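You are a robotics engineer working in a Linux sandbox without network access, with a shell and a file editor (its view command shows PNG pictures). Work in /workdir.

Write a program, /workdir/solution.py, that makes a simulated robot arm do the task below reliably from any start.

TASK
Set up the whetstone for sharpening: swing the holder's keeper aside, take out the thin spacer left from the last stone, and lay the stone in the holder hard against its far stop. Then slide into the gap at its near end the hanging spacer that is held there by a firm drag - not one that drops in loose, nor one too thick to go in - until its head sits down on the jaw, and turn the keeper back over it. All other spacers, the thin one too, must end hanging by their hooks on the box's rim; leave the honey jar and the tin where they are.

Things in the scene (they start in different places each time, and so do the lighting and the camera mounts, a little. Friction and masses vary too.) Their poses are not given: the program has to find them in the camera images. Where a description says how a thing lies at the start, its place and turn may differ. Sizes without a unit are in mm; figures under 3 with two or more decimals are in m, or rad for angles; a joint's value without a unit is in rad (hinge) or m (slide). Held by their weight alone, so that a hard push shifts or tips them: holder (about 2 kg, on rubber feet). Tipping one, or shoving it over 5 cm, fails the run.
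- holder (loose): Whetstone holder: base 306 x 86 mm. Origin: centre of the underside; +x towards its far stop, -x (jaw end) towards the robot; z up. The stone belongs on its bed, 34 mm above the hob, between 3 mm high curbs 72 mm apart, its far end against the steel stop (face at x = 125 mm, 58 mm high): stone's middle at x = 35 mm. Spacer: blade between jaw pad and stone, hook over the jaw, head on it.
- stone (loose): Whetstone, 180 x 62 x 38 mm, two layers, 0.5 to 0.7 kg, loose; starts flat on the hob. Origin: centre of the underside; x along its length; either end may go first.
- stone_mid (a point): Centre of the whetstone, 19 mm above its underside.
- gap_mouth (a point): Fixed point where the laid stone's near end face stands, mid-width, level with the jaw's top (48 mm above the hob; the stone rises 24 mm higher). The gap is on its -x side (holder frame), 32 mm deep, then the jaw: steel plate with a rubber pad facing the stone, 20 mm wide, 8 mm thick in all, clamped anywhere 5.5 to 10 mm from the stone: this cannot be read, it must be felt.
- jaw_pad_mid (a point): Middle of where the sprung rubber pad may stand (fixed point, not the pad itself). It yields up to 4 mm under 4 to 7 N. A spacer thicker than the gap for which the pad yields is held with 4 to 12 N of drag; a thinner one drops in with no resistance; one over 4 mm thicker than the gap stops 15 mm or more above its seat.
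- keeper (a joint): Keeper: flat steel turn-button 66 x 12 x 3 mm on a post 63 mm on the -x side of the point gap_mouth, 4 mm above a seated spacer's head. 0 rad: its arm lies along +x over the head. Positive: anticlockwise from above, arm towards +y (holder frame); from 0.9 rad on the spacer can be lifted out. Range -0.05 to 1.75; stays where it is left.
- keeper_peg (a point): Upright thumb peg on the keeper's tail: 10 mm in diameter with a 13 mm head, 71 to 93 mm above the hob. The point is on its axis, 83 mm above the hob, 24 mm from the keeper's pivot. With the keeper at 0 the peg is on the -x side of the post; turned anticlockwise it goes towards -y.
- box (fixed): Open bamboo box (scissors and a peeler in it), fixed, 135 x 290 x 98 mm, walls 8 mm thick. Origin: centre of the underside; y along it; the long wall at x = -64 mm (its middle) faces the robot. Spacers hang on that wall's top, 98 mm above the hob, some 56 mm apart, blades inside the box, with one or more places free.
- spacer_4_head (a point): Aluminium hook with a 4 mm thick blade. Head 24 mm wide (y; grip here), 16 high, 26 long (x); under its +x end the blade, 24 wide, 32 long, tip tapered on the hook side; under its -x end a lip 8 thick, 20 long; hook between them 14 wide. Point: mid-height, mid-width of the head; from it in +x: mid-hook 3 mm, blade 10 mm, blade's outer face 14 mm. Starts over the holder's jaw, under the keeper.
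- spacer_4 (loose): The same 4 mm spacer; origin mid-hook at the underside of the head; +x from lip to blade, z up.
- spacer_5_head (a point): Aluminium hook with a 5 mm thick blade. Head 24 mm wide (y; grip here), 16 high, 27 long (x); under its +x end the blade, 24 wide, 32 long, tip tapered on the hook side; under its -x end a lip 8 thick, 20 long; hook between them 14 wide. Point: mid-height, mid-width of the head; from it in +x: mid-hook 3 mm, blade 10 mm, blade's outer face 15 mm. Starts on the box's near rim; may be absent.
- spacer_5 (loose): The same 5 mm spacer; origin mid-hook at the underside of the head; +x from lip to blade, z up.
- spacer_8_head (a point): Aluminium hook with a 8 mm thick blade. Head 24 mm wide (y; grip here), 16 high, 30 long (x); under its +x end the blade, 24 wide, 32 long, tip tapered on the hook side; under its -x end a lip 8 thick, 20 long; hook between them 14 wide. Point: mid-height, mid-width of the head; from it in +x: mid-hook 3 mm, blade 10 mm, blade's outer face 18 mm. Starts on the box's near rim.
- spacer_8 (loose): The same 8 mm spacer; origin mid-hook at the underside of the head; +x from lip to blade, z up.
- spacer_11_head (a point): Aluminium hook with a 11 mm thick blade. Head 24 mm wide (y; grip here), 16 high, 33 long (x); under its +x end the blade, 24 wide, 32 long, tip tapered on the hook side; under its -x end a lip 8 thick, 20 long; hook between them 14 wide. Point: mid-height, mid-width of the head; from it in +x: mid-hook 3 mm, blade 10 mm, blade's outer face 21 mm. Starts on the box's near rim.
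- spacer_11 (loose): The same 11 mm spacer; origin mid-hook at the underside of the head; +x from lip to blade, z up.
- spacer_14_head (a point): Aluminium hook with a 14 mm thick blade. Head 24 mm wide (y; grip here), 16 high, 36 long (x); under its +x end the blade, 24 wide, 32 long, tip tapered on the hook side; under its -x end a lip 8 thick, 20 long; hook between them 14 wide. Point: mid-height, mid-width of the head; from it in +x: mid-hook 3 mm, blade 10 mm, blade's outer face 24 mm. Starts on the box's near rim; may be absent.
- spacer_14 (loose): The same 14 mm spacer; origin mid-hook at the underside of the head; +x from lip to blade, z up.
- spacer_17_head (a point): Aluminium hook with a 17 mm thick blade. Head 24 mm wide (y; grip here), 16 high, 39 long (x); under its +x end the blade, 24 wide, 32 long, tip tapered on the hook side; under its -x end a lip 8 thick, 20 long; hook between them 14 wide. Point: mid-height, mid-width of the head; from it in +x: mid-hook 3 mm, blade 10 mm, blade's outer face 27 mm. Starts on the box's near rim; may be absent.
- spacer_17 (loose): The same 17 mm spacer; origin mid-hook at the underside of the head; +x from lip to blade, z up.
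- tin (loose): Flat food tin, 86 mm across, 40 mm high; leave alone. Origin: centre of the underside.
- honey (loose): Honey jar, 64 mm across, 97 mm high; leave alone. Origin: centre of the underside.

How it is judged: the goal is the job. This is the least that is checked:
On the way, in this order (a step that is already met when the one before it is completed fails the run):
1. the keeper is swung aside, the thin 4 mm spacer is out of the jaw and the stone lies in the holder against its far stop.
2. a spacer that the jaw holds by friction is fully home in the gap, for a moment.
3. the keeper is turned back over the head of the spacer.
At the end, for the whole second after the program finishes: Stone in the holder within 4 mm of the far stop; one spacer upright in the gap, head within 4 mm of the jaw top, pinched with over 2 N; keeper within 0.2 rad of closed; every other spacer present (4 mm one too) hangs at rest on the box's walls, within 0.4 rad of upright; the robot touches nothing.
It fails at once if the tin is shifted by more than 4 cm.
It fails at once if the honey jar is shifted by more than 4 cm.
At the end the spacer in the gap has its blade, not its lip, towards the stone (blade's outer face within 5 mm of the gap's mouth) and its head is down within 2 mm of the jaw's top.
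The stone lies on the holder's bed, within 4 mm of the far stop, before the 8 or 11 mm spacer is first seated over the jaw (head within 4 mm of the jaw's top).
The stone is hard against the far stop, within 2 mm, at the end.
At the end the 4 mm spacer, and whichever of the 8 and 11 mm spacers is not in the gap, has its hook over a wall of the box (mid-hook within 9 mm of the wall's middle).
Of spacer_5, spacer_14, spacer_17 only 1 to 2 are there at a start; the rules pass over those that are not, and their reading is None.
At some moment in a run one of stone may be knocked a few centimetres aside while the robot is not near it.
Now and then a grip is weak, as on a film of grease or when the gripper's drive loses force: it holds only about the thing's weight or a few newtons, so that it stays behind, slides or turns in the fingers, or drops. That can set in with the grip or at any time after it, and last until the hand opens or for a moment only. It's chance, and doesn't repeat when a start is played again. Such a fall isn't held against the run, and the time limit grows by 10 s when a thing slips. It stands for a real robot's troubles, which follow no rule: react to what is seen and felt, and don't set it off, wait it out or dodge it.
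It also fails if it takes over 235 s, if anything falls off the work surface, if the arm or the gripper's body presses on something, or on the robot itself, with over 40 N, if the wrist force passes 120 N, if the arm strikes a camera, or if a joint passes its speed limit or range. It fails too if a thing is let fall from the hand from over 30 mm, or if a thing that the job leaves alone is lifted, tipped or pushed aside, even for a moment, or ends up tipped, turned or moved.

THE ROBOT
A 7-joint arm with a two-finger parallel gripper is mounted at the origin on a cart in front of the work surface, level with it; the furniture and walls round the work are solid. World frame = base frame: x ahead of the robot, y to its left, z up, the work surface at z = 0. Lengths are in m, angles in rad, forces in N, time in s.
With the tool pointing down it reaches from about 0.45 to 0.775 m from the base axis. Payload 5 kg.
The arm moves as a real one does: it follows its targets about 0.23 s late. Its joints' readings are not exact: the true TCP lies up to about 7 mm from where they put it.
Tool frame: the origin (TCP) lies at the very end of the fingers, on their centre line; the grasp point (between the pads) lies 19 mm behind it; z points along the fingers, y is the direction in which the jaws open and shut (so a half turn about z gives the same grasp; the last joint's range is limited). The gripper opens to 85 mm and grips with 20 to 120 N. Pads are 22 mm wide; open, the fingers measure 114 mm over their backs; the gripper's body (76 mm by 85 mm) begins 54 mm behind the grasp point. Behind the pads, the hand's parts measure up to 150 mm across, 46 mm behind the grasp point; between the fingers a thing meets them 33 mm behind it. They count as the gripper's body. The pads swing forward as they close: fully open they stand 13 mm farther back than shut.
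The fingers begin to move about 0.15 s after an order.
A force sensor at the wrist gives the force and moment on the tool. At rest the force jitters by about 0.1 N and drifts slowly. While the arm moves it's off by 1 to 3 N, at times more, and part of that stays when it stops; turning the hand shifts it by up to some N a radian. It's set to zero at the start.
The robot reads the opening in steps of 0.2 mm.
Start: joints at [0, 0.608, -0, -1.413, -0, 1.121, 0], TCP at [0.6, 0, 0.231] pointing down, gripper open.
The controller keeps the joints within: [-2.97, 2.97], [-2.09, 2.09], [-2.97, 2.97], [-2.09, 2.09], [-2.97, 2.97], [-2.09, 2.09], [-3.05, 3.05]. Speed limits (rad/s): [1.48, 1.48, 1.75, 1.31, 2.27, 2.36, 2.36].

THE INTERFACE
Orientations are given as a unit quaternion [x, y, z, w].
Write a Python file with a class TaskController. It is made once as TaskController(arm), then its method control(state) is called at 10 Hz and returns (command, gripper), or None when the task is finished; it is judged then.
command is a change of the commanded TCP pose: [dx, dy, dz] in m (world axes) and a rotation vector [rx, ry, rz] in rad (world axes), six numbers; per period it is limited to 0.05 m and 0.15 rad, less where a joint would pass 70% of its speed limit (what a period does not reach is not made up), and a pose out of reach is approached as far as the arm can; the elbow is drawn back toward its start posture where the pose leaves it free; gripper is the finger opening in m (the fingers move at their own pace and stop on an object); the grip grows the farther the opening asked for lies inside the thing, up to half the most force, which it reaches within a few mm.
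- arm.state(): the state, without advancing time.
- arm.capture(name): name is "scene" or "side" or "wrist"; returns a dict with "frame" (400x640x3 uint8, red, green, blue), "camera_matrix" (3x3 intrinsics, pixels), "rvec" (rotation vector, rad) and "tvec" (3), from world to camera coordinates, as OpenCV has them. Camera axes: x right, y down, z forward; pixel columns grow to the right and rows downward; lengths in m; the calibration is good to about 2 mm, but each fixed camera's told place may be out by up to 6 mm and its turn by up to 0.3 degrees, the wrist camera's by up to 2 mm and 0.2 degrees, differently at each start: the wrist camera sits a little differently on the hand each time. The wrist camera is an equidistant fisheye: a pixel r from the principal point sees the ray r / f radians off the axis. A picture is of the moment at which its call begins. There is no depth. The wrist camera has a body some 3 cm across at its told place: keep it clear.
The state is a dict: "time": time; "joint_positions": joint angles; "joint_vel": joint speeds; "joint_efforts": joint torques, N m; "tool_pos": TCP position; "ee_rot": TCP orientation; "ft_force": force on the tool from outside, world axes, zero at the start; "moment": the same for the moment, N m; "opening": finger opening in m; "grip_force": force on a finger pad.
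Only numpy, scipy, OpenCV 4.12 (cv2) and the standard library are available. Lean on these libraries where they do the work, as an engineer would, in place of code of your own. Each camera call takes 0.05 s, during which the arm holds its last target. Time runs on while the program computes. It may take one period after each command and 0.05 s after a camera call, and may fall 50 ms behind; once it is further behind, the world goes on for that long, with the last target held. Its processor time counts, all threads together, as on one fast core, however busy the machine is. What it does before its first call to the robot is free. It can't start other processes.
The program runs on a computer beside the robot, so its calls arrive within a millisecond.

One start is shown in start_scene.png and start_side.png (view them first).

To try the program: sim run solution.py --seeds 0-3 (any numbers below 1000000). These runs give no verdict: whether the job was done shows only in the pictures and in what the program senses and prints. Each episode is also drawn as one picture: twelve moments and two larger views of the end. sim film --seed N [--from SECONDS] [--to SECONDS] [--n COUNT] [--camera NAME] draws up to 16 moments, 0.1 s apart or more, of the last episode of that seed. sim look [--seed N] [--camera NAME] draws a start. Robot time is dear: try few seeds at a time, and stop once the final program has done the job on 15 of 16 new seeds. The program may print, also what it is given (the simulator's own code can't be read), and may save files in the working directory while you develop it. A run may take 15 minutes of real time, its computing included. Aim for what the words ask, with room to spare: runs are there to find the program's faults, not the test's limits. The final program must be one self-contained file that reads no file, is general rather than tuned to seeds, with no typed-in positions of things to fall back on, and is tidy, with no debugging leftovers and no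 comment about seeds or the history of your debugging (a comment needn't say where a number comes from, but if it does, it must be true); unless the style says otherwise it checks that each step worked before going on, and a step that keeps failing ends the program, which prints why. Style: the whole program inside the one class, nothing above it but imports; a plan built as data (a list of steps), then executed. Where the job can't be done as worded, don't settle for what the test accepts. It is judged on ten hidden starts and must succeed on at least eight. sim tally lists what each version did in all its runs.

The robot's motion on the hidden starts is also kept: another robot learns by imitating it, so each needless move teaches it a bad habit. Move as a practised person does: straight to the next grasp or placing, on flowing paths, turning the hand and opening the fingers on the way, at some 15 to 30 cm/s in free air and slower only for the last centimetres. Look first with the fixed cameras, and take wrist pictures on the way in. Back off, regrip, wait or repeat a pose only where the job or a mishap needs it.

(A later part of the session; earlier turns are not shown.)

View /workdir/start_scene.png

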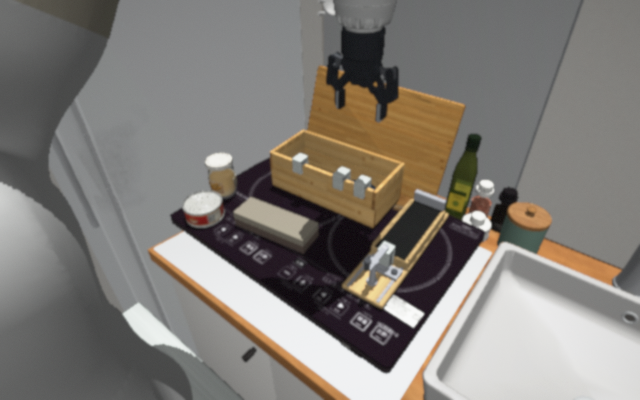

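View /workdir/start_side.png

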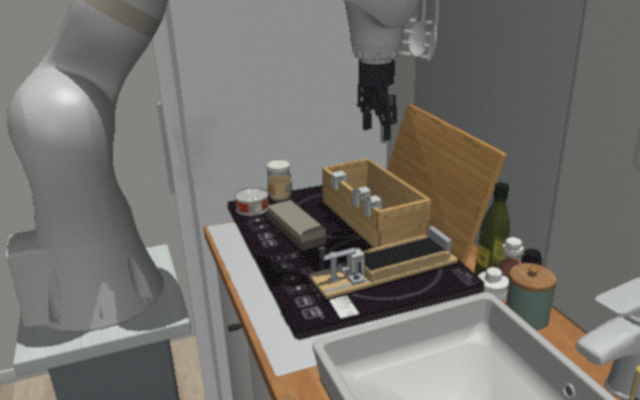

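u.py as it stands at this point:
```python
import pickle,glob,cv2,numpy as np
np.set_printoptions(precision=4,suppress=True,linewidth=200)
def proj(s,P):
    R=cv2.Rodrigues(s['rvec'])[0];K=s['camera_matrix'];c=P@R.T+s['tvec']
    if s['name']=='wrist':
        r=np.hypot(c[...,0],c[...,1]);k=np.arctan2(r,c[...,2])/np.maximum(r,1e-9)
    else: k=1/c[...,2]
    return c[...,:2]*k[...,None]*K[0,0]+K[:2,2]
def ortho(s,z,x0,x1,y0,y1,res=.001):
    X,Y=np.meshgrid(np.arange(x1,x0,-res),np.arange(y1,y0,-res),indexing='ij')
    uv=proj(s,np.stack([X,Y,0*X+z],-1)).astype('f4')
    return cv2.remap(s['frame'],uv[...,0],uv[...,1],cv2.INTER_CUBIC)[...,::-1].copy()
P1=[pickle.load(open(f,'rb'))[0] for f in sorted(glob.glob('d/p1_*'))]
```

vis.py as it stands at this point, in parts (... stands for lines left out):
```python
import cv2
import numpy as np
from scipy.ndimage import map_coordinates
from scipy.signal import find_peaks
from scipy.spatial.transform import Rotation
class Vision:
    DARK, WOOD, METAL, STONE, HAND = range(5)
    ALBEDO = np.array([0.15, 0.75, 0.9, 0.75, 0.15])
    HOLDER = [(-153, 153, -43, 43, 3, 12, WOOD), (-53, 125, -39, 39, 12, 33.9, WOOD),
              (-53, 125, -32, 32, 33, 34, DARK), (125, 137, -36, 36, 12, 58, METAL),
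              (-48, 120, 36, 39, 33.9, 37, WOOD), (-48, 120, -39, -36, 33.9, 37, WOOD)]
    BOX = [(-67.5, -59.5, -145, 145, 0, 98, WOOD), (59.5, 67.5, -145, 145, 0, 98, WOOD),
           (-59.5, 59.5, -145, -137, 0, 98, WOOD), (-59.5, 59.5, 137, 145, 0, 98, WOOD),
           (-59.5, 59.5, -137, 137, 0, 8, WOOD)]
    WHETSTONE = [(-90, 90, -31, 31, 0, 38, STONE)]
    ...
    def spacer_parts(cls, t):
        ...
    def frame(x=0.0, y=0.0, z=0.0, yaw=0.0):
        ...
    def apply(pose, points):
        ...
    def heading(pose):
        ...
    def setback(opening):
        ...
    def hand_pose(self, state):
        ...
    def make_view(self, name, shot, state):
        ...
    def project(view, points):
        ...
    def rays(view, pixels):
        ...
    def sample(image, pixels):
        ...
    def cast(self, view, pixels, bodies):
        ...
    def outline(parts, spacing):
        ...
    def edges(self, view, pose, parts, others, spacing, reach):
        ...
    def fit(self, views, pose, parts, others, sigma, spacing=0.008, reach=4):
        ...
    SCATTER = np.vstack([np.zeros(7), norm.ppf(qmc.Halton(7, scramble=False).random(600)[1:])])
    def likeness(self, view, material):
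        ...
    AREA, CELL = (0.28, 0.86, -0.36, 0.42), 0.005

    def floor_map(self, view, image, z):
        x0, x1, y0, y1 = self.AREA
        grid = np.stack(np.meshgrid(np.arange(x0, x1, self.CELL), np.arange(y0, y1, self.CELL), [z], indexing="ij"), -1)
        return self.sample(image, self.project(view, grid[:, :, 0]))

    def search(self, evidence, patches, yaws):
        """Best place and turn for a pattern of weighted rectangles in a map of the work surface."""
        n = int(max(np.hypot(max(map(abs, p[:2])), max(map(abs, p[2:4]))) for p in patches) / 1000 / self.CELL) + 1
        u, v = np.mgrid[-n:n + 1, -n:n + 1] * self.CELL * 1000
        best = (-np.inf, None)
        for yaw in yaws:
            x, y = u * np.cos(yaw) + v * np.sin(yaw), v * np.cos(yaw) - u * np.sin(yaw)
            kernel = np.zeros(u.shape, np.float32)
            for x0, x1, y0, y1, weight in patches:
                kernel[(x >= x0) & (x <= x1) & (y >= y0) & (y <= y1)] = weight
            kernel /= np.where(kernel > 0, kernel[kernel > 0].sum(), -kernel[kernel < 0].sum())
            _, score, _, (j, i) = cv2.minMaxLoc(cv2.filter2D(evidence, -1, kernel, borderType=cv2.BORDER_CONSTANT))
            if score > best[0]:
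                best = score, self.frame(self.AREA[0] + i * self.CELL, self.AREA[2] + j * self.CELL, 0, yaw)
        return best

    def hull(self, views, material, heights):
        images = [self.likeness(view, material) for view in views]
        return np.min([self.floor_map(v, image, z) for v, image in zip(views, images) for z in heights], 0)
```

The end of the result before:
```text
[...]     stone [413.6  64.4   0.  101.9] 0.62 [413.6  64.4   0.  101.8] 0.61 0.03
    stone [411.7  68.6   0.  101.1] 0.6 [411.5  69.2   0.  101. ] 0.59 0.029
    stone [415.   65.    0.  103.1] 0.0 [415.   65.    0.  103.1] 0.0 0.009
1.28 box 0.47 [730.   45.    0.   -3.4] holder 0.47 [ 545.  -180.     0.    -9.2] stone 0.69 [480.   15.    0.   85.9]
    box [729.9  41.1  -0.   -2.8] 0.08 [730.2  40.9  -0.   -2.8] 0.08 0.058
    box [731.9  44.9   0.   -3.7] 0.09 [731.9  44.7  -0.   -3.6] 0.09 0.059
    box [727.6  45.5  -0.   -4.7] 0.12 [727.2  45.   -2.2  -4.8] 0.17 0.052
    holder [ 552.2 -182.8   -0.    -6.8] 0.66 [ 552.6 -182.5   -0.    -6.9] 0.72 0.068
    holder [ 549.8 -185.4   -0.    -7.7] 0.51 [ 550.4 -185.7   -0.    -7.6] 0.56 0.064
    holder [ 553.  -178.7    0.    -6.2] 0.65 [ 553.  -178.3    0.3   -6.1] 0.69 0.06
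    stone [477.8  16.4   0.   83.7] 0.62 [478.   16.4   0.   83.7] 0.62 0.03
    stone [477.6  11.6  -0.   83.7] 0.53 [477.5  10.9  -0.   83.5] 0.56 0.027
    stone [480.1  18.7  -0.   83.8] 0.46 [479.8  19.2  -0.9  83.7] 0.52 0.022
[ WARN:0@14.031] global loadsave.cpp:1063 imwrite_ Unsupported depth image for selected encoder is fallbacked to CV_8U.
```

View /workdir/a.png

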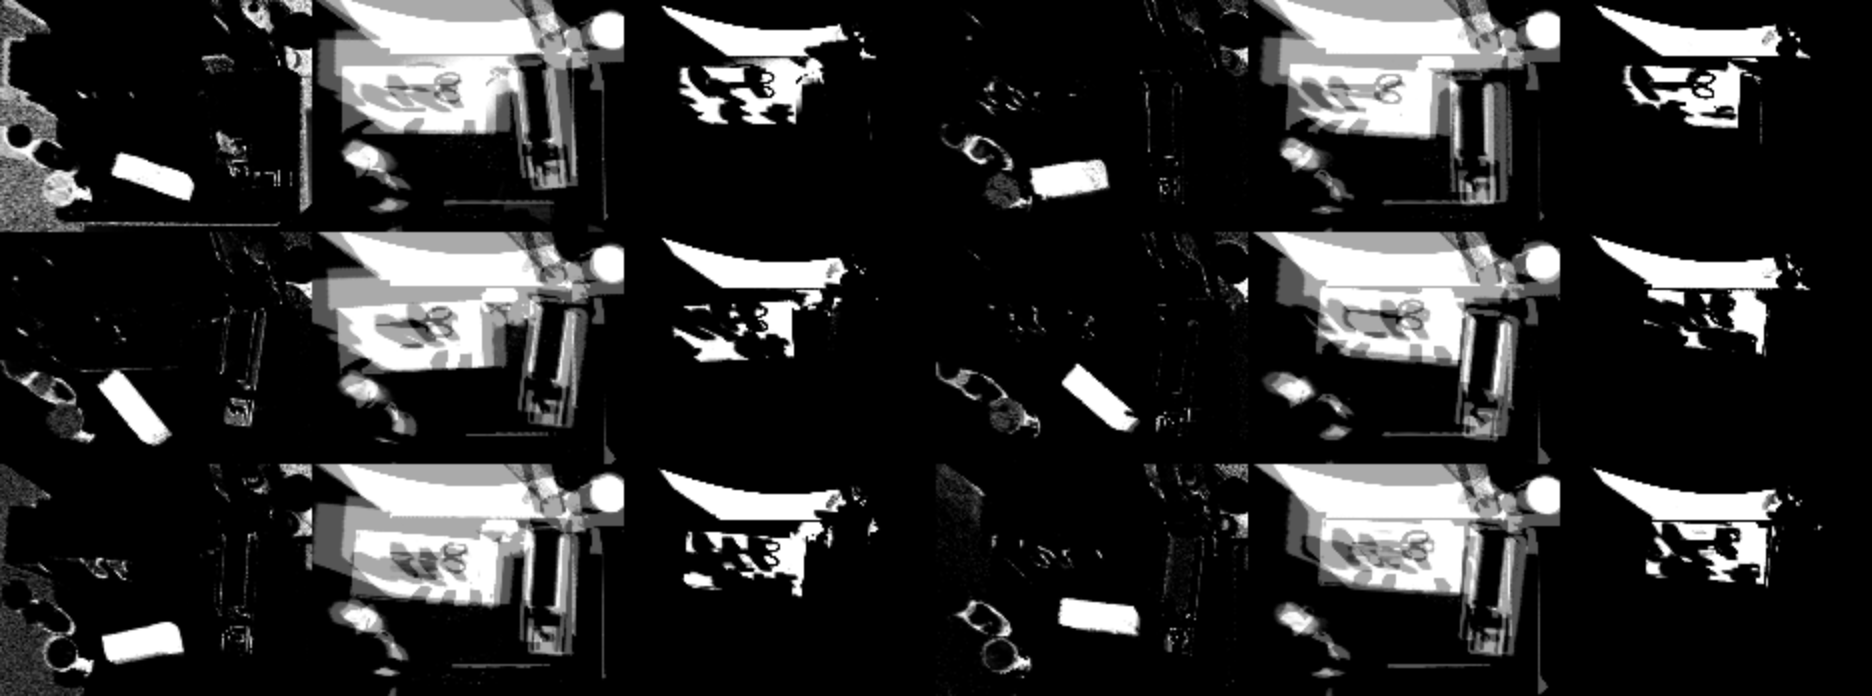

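```bash
cd /workdir; python3 - <<'E'
s=open('vis.py').read()
a=s.index('    def search');b=s.index('    def hull')
s=s[:a]+'''    def search(self, evidence, patches, yaws):
        """Best place and turn for a pattern of weighted rectangles in a map of the work surface."""
        n = int(max(np.hypot(max(map(abs, p[:2])), max(map(abs, p[2:4]))) for p in patches) / 1000 / self.CELL) + 1
        u, v = np.mgrid[-n:n + 1, -n:n + 1] * self.CELL * 1000
        pattern = np.zeros(u.shape, np.float32)
        for x0, x1, y0, y1, weight in patches:
            pattern[(u >= x0) & (u <= x1) & (v >= y0) & (v <= y1)] = weight
        pattern /= np.where(pattern > 0, pattern[pattern > 0].sum(), -pattern[pattern < 0].sum())
        padded = np.pad(evidence.astype(np.float32), n)
        best = (-np.inf, None)
        for yaw in yaws:
            turned = cv2.warpAffine(pattern, cv2.getRotationMatrix2D((n, n), np.degrees(yaw), 1), u.shape)
            _, score, _, (j, i) = cv2.minMaxLoc(cv2.matchTemplate(padded, turned, cv2.TM_CCORR))
            if score > best[0]:
                best = score, self.frame(self.AREA[0] + i * self.CELL, self.AREA[2] + j * self.CELL, 0, yaw)
        return best

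'''+s[b:]
open('vis.py','w').write(s)
E
cat >> u.py <<'E'
from vis import Vision
import time
cv2.setNumThreads(1)
V=Vision()
def ps(T): return np.r_[T[:3,3]*1000,np.degrees(V.heading(T))].round(1)
def coarse(vs):
    eb=np.mean([V.hull(vs[:2],V.WOOD,(.01,.09)),V.hull(vs[2:],V.WOOD,(.098,))],0)
    sb,B=V.search(eb,[(-90,80,-165,165,-1),(-67,67,-145,145,1),(-50,50,-125,125,0)],np.arange(-.6,.61,.06))
    eh=np.mean([V.hull([v],V.WOOD,(.034,)) for v in vs],0)
    sh,H=V.search(eh,[(-50,120,-40,40,1),(-50,120,-30,30,-1),(-160,120,55,65,-1),(-160,120,-75,-62,-1),(-140,-95,-40,-15,1)],np.arange(-.6,.61,.04))
    es=V.hull(vs[:2],V.STONE,(.036,))
    ss,S=V.search(es,[(-105,105,-46,46,-1),(-90,90,-31,31,1)],np.arange(0,np.pi,.1))
    print('scores',sb,sh,ss)
    return B,H,S
def draw(v,T,parts,oth,im=None,k=3,sp=.003):
    if im is None: im=cv2.resize(v['rgb'].astype('u1')[...,::-1],None,fx=k,fy=k,interpolation=cv2.INTER_CUBIC)
    r,j=V.edges(v,T,parts,oth,sp,3)
    if len(r):
      for p,c in zip(V.dbg[0],V.dbg[2]): cv2.circle(im,tuple(np.rint(((p+.5)*k-.5)*4).astype(int)),4,(255,0,0) if c else (0,0,255),-1,shift=2)
    return im
E
cat > t2.py <<'E'
from u import *
import collections
acc=collections.defaultdict(list)
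for q,Sx in enumerate(P1):
    vs=[V.make_view(s['name'],s,s['state']) for s in Sx]
    t=time.time();B,H,S=coarse(vs[:3]);print(time.time()-t,ps(B),ps(H),ps(S))
    B=V.fit(vs[2:3],B,V.BOX,[],[.005,.005,0,0,0,.04,0],reach=10)[0]
    H=V.fit(vs[2:3],H,V.HOLDER,[(B,V.BOX)],[.005,.005,0,0,0,.04,0],reach=10)[0]
    for i,v in enumerate(vs[2:],2):
        for _ in range(2): B1,sb,*_=V.fit([v],B,V.BOX,[],[.002,.002,.002,0,0,.01,0])
        H1,sh,*_=V.fit([v],H,V.HOLDER,[(B,V.BOX)],[.002,.002,.002,0,0,.01,0],reach=5)
        H1,sh,*_=V.fit([v],H1,V.HOLDER,[(B,V.BOX)],[.002,.002,.002,0,0,.01,0],reach=5)
        print(i,v['hand'][0][:3,3],ps(B1),round(sb,2),ps(H1),round(sh,2))
        if q==1 and i in (4,10,12,14):
            im=draw(v,H1,V.HOLDER,[(B,V.BOX)]);draw(v,B1,V.BOX,[],im);cv2.imwrite(f'o{i}.png',im)
E
OMP_NUM_THREADS=1 python3 t2.py
```

View /workdir/o10.png

View /workdir/o12.png

```text
scores 0.46516597270965576 0.4525304138660431 0.7680709958076477
0.22005128860473633 [610.  140.    0.    3.4] [ 535.  -170.     0.    -9.2] [425.   90.    0.   40.1]
2 [ 0.6    -0.      0.2313] [610.  142.5   1.2   3.1] 0.78 [ 543.4 -167.3    0.3   -7.1] 0.59
3 [ 0.5746 -0.0445  0.2153] [609.6 143.    0.8   3.1] 0.8 [ 543.7 -166.8    0.9   -7. ] 0.54
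4 [ 0.5003 -0.1696  0.1702] [609.8 143.7   0.3   3.1] 0.7 [ 544.1 -166.     0.7   -7.4] 0.76
5 [ 0.4908 -0.17    0.1595] [609.6 143.5   0.5   3.2] 0.77 [ 545.5 -166.2    3.5   -7.4] 0.95
6 [ 0.4602 -0.17    0.1252] [609.9 144.7  -0.7   3. ] 0.56 [ 545.5 -166.2    4.2   -7.3] 0.91
7 [ 0.474  -0.1701  0.125 ] [609.6 144.6  -0.6   3. ] 0.6 [ 545.8 -166.2    4.3   -7.3] 0.95
8 [ 0.5197 -0.17    0.125 ] [610.  144.    0.2   3.2] 0.68 [ 543.1 -165.9    4.2   -7.3] 0.87
9 [ 0.5387 -0.1701  0.1308] [609.9 144.    0.2   3.2] 0.72 [ 543.8 -166.1    3.1   -7.3] 0.71
10 [ 0.5996 -0.17    0.1499] [610.  143.5   0.7   3.3] 0.78 [ 544.5 -166.2    4.4   -7.4] 0.76
11 [ 0.575  -0.1045  0.1501] [609.9 143.4   0.7   3.2] 0.77 [ 543.9 -165.2    4.2   -7.2] 0.6
12 [0.5003 0.0794 0.15  ] [609.5 142.8  -0.2   3.1] 0.59 [ 543.8 -169.5   -2.1   -6.8] 0.7
13 [0.5188 0.0663 0.1524] [609.6 142.8   0.1   3.1] 0.63 [ 543.7 -169.4   -2.1   -6.8] 0.69
14 [0.5796 0.0203 0.1599] [609.8 142.8   0.8   3.1] 0.69 [ 543.6 -168.7   -1.5   -6.9] 0.62
15 [0.5803 0.0479 0.16  ] [609.8 142.9   0.5   3.1] 0.7 [ 543.4 -168.2   -0.8   -6.8] 0.62
16 [0.58   0.1394 0.16  ] [609.7 142.7  -0.2   3. ] 0.67 [ 543.1 -170.1   -2.1   -6.9] 0.78
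scores 0.4629495441913605 0.40765631198883057 0.7983596324920654
0.07890462875366211 [620. 130.   0.  -0.] [ 530.  -150.     0.     2.3] [420.   40.    0.   68.8]
2 [0.6    0.     0.2313] [620.2 135.3   0.2  -0.6] 0.8 [ 525.5 -143.7    3.     6.8] 0.48
3 [ 0.5746 -0.0445  0.2153] [620.  135.8  -0.2  -0.6] 0.83 [ 525.7 -143.8    2.7    6.7] 0.54
4 [ 0.5003 -0.1696  0.1702] [620.1 136.4  -0.2  -0.5] 0.71 [ 523.1 -144.1    2.8    6.7] 0.64
5 [ 0.4908 -0.17    0.1595] [620.  136.5  -0.4  -0.5] 0.68 [ 522.7 -144.1    2.7    6.6] 0.65
6 [ 0.4602 -0.17    0.1252] [619.9 137.7  -1.3  -0.5] 0.78 [ 526.1 -143.5    3.     6.6] 0.71
7 [ 0.474  -0.1701  0.125 ] [620.  137.9  -1.5  -0.5] 0.85 [ 522.9 -144.     2.9    6.7] 0.8
8 [ 0.5197 -0.17    0.125 ] [620.3 136.8  -0.3  -0.5] 0.78 [ 525.2 -143.6    2.7    6.6] 0.49
9 [ 0.5387 -0.1701  0.1308] [620.4 136.7  -0.3  -0.5] 0.75 [ 525.9 -143.6    3.     6.5] 0.55
10 [ 0.5996 -0.17    0.1499] [620.8 135.9   0.6  -0.6] 0.78 [ 528.6 -144.     4.1    6.6] 0.53
11 [ 0.575  -0.1045  0.1501] [620.3 136.3   0.1  -0.6] 0.8 [ 528.2 -143.4    3.6    6.4] 0.6
12 [0.5003 0.0794 0.15  ] [619.9 135.6  -0.7  -0.5] 0.67 [ 524.  -145.1    0.4    7.1] 0.42
13 [0.5188 0.0663 0.1524] [619.9 135.5  -0.7  -0.5] 0.68 [ 524.2 -144.9    0.4    7. ] 0.44
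14 [0.5796 0.0203 0.1599] [620.1 135.5  -0.1  -0.6] 0.75 [ 525.5 -142.6    3.5    6.7] 0.5
15 [0.5803 0.0479 0.16  ] [620.1 135.7  -0.2  -0.6] 0.76 [ 526.6 -143.2    2.     6.7] 0.4
16 [0.58   0.1394 0.16  ] [620.  135.3  -0.5  -0.6] 0.76 [ 524.8 -144.     1.3    6.7] 0.43
scores 0.3459998667240143 0.5382176637649536 0.8060473203659058
0.0799262523651123 [635.   55.    0.   -3.4] [ 505.  -170.     0.    -4.6] [445.   15.    0.   51.6]
2 [ 0.6    -0.      0.2313] [634.1  54.1  -0.8  -4.8] 0.81 [ 511.2 -169.     1.5   -6. ] 0.59
3 [ 0.5746 -0.0445  0.2153] [633.8  53.7  -1.3  -4.8] 0.79 [ 510.9 -169.     1.5   -6.2] 0.65
4 [ 0.5003 -0.1696  0.1702] [634.7  55.3  -2.3  -4.8] 0.68 [ 512.1 -168.4   -0.    -6.3] 0.65
5 [ 0.4908 -0.1701  0.1595] [634.4  55.5  -2.8  -4.7] 0.65 [ 511.7 -168.2    0.3   -6.3] 0.68
6 [ 0.4602 -0.17    0.1252] [634.9  55.7  -2.1  -4.6] 0.7 [ 513.9 -168.4    3.3   -6.3] 0.97
7 [ 0.474  -0.1701  0.125 ] [635.   55.9  -2.4  -4.7] 0.83 [ 514.3 -168.3    3.2   -6.3] 0.98
8 [ 0.5197 -0.17    0.125 ] [634.8  55.7  -2.   -4.7] 0.71 [ 511.5 -168.     3.2   -6.3] 0.72
9 [ 0.5387 -0.1701  0.1308] [635.4  55.4  -1.4  -4.7] 0.77 [ 511.7 -168.     3.5   -6.3] 0.63
10 [ 0.5996 -0.17    0.1499] [635.2  54.9  -0.8  -4.9] 0.69 [ 512.4 -168.1    2.9   -6.4] 0.59
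11 [ 0.575  -0.1045  0.1501] [634.3  55.3  -0.9  -4.8] 0.74 [ 511.6 -167.5    0.7   -6.3] 0.64
12 [0.5003 0.0794 0.15  ] [633.7  54.3  -1.   -4.8] 0.59 [ 511.  -170.8   -0.7   -5.8] 0.66
13 [0.5188 0.0663 0.1524] [634.2  54.1  -1.3  -4.8] 0.61 [ 511.2 -169.9    0.1   -5.9] 0.61
14 [0.5796 0.0203 0.1599] [634.1  54.5  -1.   -4.8] 0.7 [ 511.3 -167.8    1.9   -6. ] 0.67
15 [0.5803 0.0479 0.16  ] [634.   55.1  -1.1  -4.8] 0.72 [ 511.4 -167.1    1.7   -6.1] 0.72
16 [0.58   0.1394 0.16  ] [633.7  54.2  -0.9  -4.8] 0.69 [ 510.3 -170.4    0.    -5.6] 0.68
```

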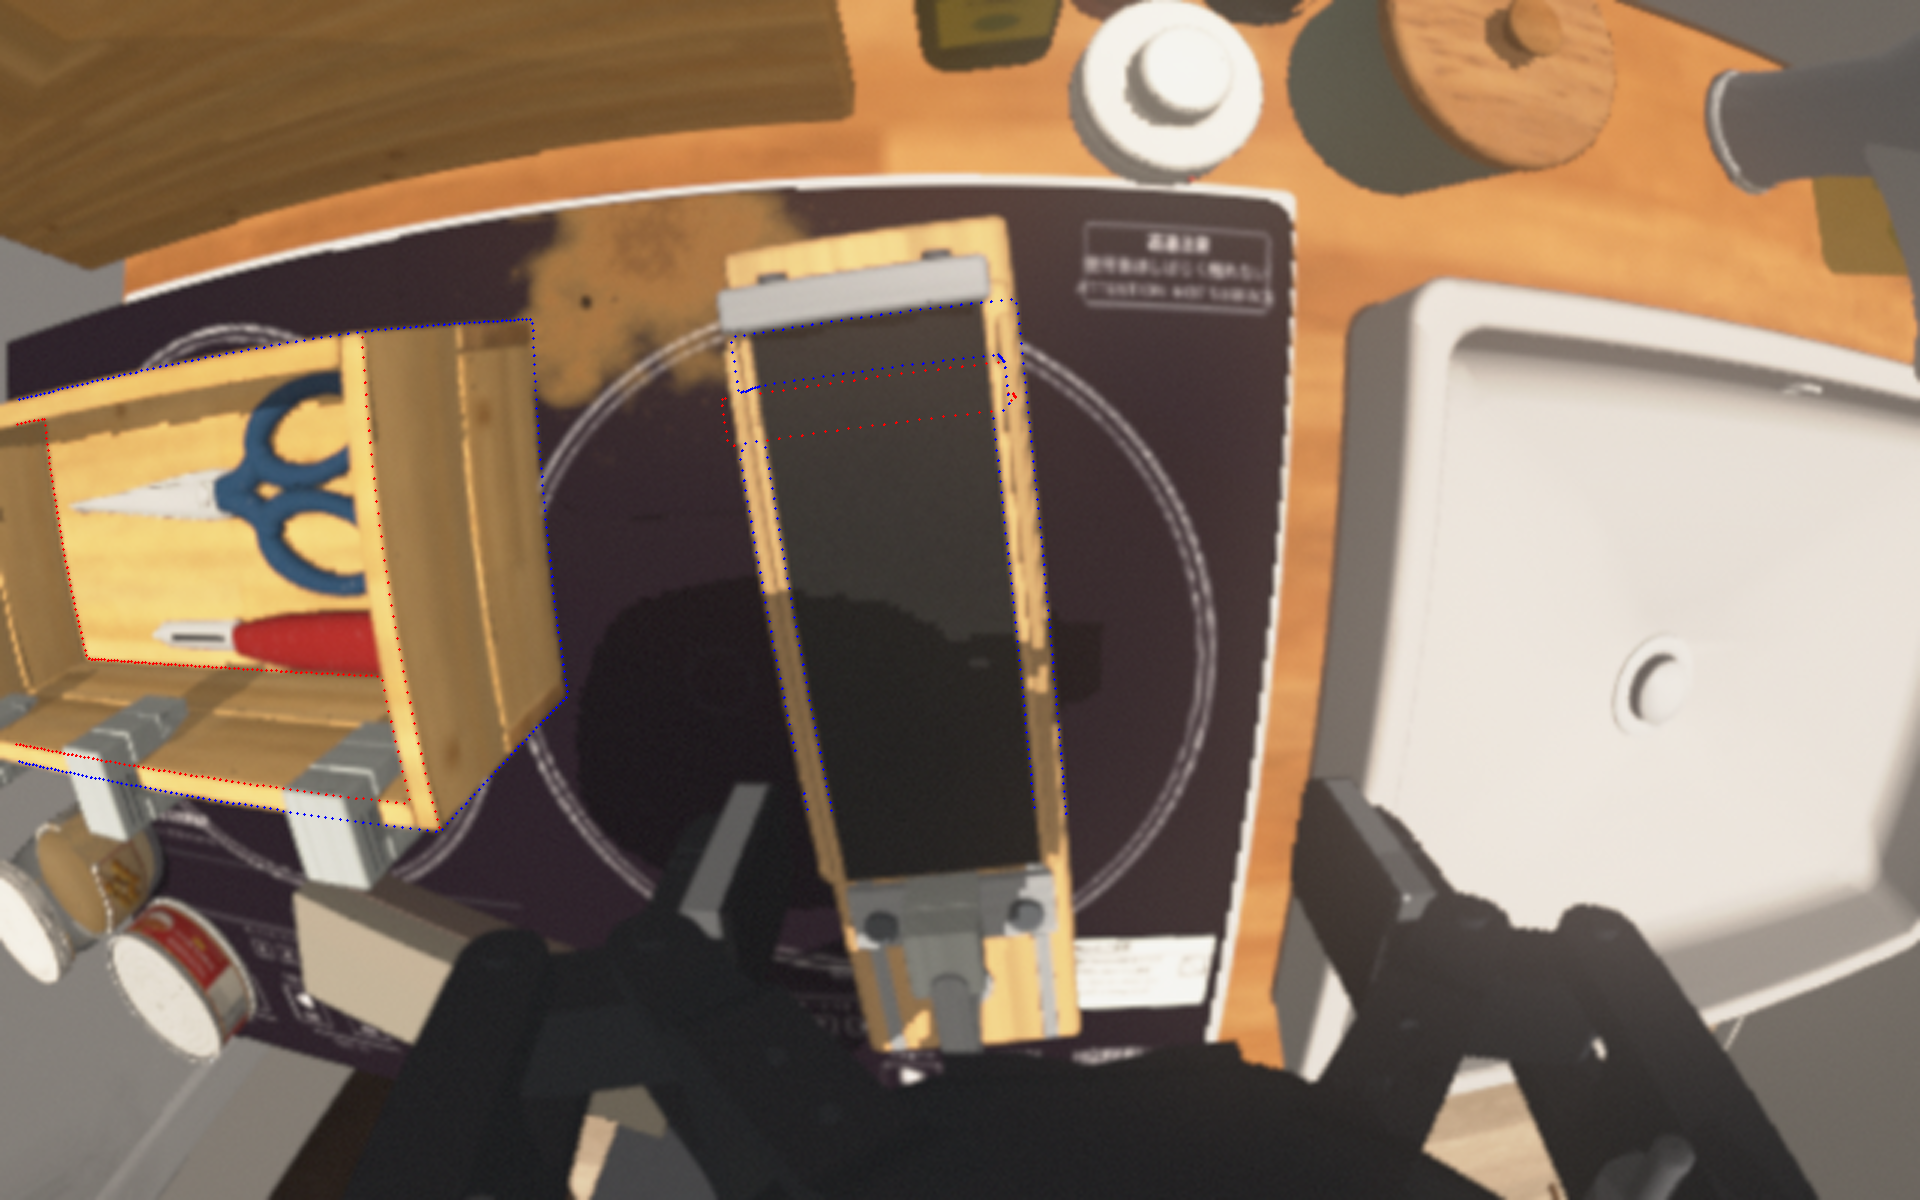

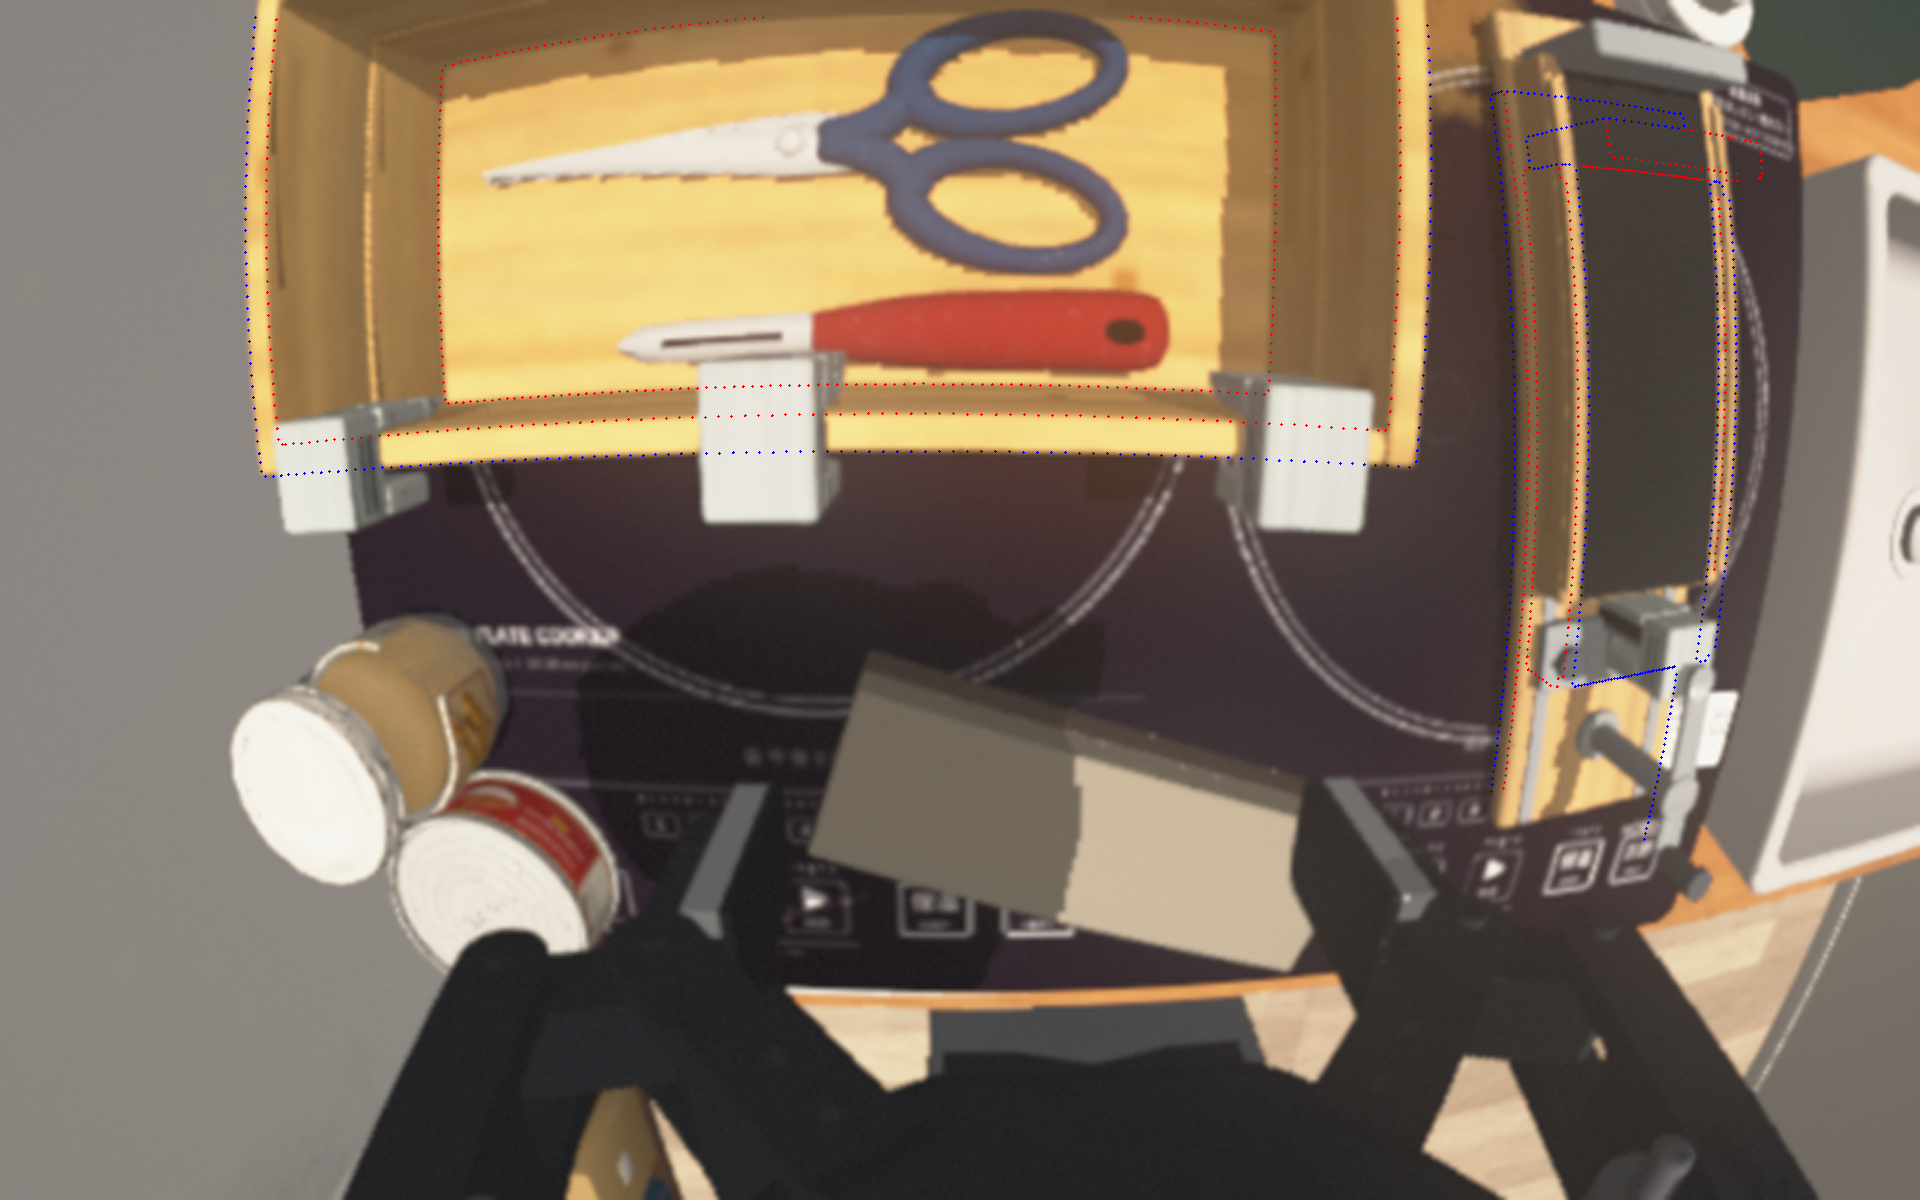

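```bash
cd /workdir; python3 - <<'E'
s=open('u.py').read()
a=s.index('    eh=');b=s.index('    es=')
s=s[:a]+'''    eh=np.mean([V.floor_map(v,np.maximum(V.likeness(v,V.WOOD),np.clip((v['light']-62)/20,0,1)),.034) for v in vs],0)
    sh,H=V.search(eh,[(-150,140,-30,30,2),(-50,120,-40,40,3),(-90,-65,-30,30,4),(-50,120,-30,30,-1),(-160,120,60,70,-1),(-160,120,-75,-62,-1),(-190,-170,-45,45,-1)],np.arange(-.6,.61,.04))
'''+s[b:]
open('u.py','w').write(s)
E
cat > t2.py <<'E'
from u import *
import collections
for d in [pickle.load(open(f,'rb')) for f in sorted(glob.glob('d/s0_*'))]:
    vs=[V.make_view(n,d[n],d['state']) for n in ('scene','side','wrist')]
    B,H,S=coarse(vs);print(ps(B),ps(H),[ (ps(r[0]),r[1].round(2)) for v in vs for r in [V.fit([v],H,V.HOLDER,[(B,V.BOX)],[.005,.005,0,0,0,.04,0],reach=10)]])
acc=collections.defaultdict(list)
for q,Sx in enumerate(P1):
    vs=[V.make_view(s['name'],s,s['state']) for s in Sx]
    B,H,S=coarse(vs[:3])
    B=V.fit(vs[2:3],B,V.BOX,[],[.005,.005,0,0,0,.04,0],reach=10)[0]
    H=V.fit(vs[2:3],H,V.HOLDER,[(B,V.BOX)],[.005,.005,0,0,0,.04,0],reach=10)[0]
    for i,v in enumerate(vs[2:],2):
        H1,sh,*_=V.fit([v],H,V.HOLDER,[(B,V.BOX)],[.002,.002,0,0,0,.01,0],reach=5)
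        H1,sh,*_=V.fit([v],H1,V.HOLDER,[(B,V.BOX)],[.002,.002,0,0,0,.01,0],reach=5)
        r,j=V.edges(v,H1,V.HOLDER,[(B,V.BOX)],.004,4)
        for rr,jj,l in zip(r,j,V.dbg[3]*1000):
            k=rr.argmax()
            if rr[k]<15 or k in (0,len(rr)-1): continue
            o=(k-8+.5*(rr[k+1]-rr[k-1])/(2*rr[k]-rr[k-1]-rr[k+1]+1e-6))/2
            ax=np.argmin(np.abs(jj[:3])); key=tuple('*' if a==ax else round(l[a],1) for a in range(3))
            acc[key].append(np.r_[o,jj[:3]/1000])
        if q==1 and i in (4,10,12,14):
            im=draw(v,H1,V.HOLDER,[(B,V.BOX)]);cv2.imwrite(f'o{i}.png',im)
for k,a in sorted(acc.items(),key=str):
    a=np.array(a)
    if len(a)<40: continue
    w=np.ones(len(a))
    for _ in range(10):
        x=np.linalg.solve(a[:,1:].T@(a[:,1:]*w[:,None])+np.eye(3)*.3,a[:,1:].T@(w*a[:,0]));w=1/(1+((a[:,0]-a[:,1:]@x)/.4)**2)
    print([str(i) for i in k],len(a),x.round(1),w.mean().round(2))
E
OMP_NUM_THREADS=1 python3 t2.py
```

View /workdir/o10.png

```text
scores 0.4629495441913605 0.4869038462638855 0.7983596324920654
[620. 130.   0.  -0.] [ 560.  -150.     0.     4.6] [(array([ 558.7, -148.5,   -0. ,    6. ]), np.float64(0.77)), (array([ 556.6, -152.7,   -0. ,    5.4]), np.float64(0.61)), (array([ 556.3, -141.1,   -0. ,    6.2]), np.float64(0.54))]
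scores 0.4958743751049042 0.5269598960876465 0.6945406198501587
[620.  115.    0.   -3.4] [ 520. -140.    0.    0.] [(array([ 518.2, -142.8,   -0. ,    0.7]), np.float64(0.75)), (array([ 517.5, -147.3,   -0. ,    0.4]), np.float64(0.58)), (array([ 516.3, -139.1,    0. ,    0.6]), np.float64(0.57))]
scores 0.46516597270965576 0.514797568321228 0.7680709958076477
[610.  140.    0.    3.4] [ 545.  -170.     0.    -6.9] [(array([ 545.1, -172.8,    0. ,   -8.1]), np.float64(0.57)), (array([ 539.6, -172.4,   -0. ,   -8.3]), np.float64(0.63)), (array([ 543.2, -167.5,   -0. ,   -6.9]), np.float64(0.55))]
scores 0.3459998667240143 0.4964405298233032 0.8060473203659058
[635.   55.    0.   -3.4] [ 515.  -170.     0.    -6.9] [(array([ 509.8, -169.3,   -0. ,   -6.8]), np.float64(0.55)), (array([ 518.1, -163.5,    0. ,   -6.5]), np.float64(0.67)), (array([ 511.1, -169.7,    0. ,   -6.2]), np.float64(0.55))]
scores 0.44733136892318726 0.5338563323020935 0.7041580677032471
[610.  110.    0.   -6.9] [ 555.  -160.     0.    -4.6] [(array([ 554.9, -164.6,   -0. ,   -3.7]), np.float64(0.73)), (array([ 552.5, -156.9,    0. ,   -4.1]), np.float64(0.58)), (array([ 551.9, -161. ,    0. ,   -3.3]), np.float64(0.67))]
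scores 0.34168845415115356 0.4733324646949768 0.7562235593795776
[635.   40.    0.   -3.4] [ 555.  -185.     0.    -4.6] [(array([ 552.6, -182.6,   -0. ,   -6.9]), np.float64(0.72)), (array([ 550.2, -185.9,   -0. ,   -7.3]), np.float64(0.55)), (array([ 553.2, -178.5,    0. ,   -6.1]), np.float64(0.72))]
scores 0.46516597270965576 0.514797568321228 0.7680709958076477
scores 0.4629495441913605 0.4869038462638855 0.7983596324920654
scores 0.3459998667240143 0.4964405298233032 0.8060473203659058
['*', '-32.0', '34.0'] 1864 [-0.  -0.9 -1.2] 0.74
['*', '-36.0', '33.9'] 120 [ 0.  -2.8  3.5] 0.92
['*', '-36.0', '58.0'] 132 [ 0.   1.4 -1. ] 0.69
['*', '-39.0', '33.9'] 60 [-0.  -1.1 -0.8] 0.67
['*', '-39.0', '37.0'] 1524 [ 0.  -1.4 -0.5] 0.76
['*', '-43.0', '12.0'] 664 [-0.  -0.4 -0.7] 0.67
['*', '32.0', '34.0'] 1799 [-0.   0.3 -0.3] 0.76
['*', '36.0', '12.0'] 58 [-0.  -1.5  1.6] 0.4
['*', '36.0', '37.0'] 51 [-0.  -0.1  0.2] 0.92
['*', '36.0', '58.0'] 126 [-0.  -1.4 -1.3] 0.63
['*', '39.0', '12.0'] 492 [-0.   1.   2.3] 0.8
['*', '39.0', '37.0'] 970 [ 0.   0.8 -1. ] 0.73
['*', '43.0', '12.0'] 1780 [-0.   0.6 -4.6] 0.61
['*', '43.0', '3.0'] 1042 [ 0.  -0.3  2.1] 0.6
['-53.0', '*', '33.9'] 350 [-0.1  0.  -0.6] 0.52
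['-53.0', '*', '34.0'] 341 [-0.1 -0.  -1. ] 0.55
['-53.0', '39.0', '*'] 59 [-0.7  1.1 -0. ] 0.63
['125.0', '*', '33.9'] 370 [ 0.3 -0.  -0.9] 0.49
['125.0', '*', '34.0'] 311 [ 0.3  0.  -0.9] 0.53
['125.0', '*', '58.0'] 561 [ 0.3  0.  -0.6] 0.72
['125.0', '-36.0', '*'] 69 [1.2 1.2 0. ] 0.36
['125.0', '36.0', '*'] 98 [ 0.3 -1.9 -0. ] 0.55
['137.0', '*', '12.0'] 75 [-0.3  0.   0. ] 0.63
['137.0', '*', '58.0'] 529 [-0.1 -0.  -1.7] 0.54
['137.0', '36.0', '*'] 244 [-0.6 -1.7 -0. ] 0.56
['153.0', '*', '12.0'] 511 [-2.   0.   0.2] 0.67
```

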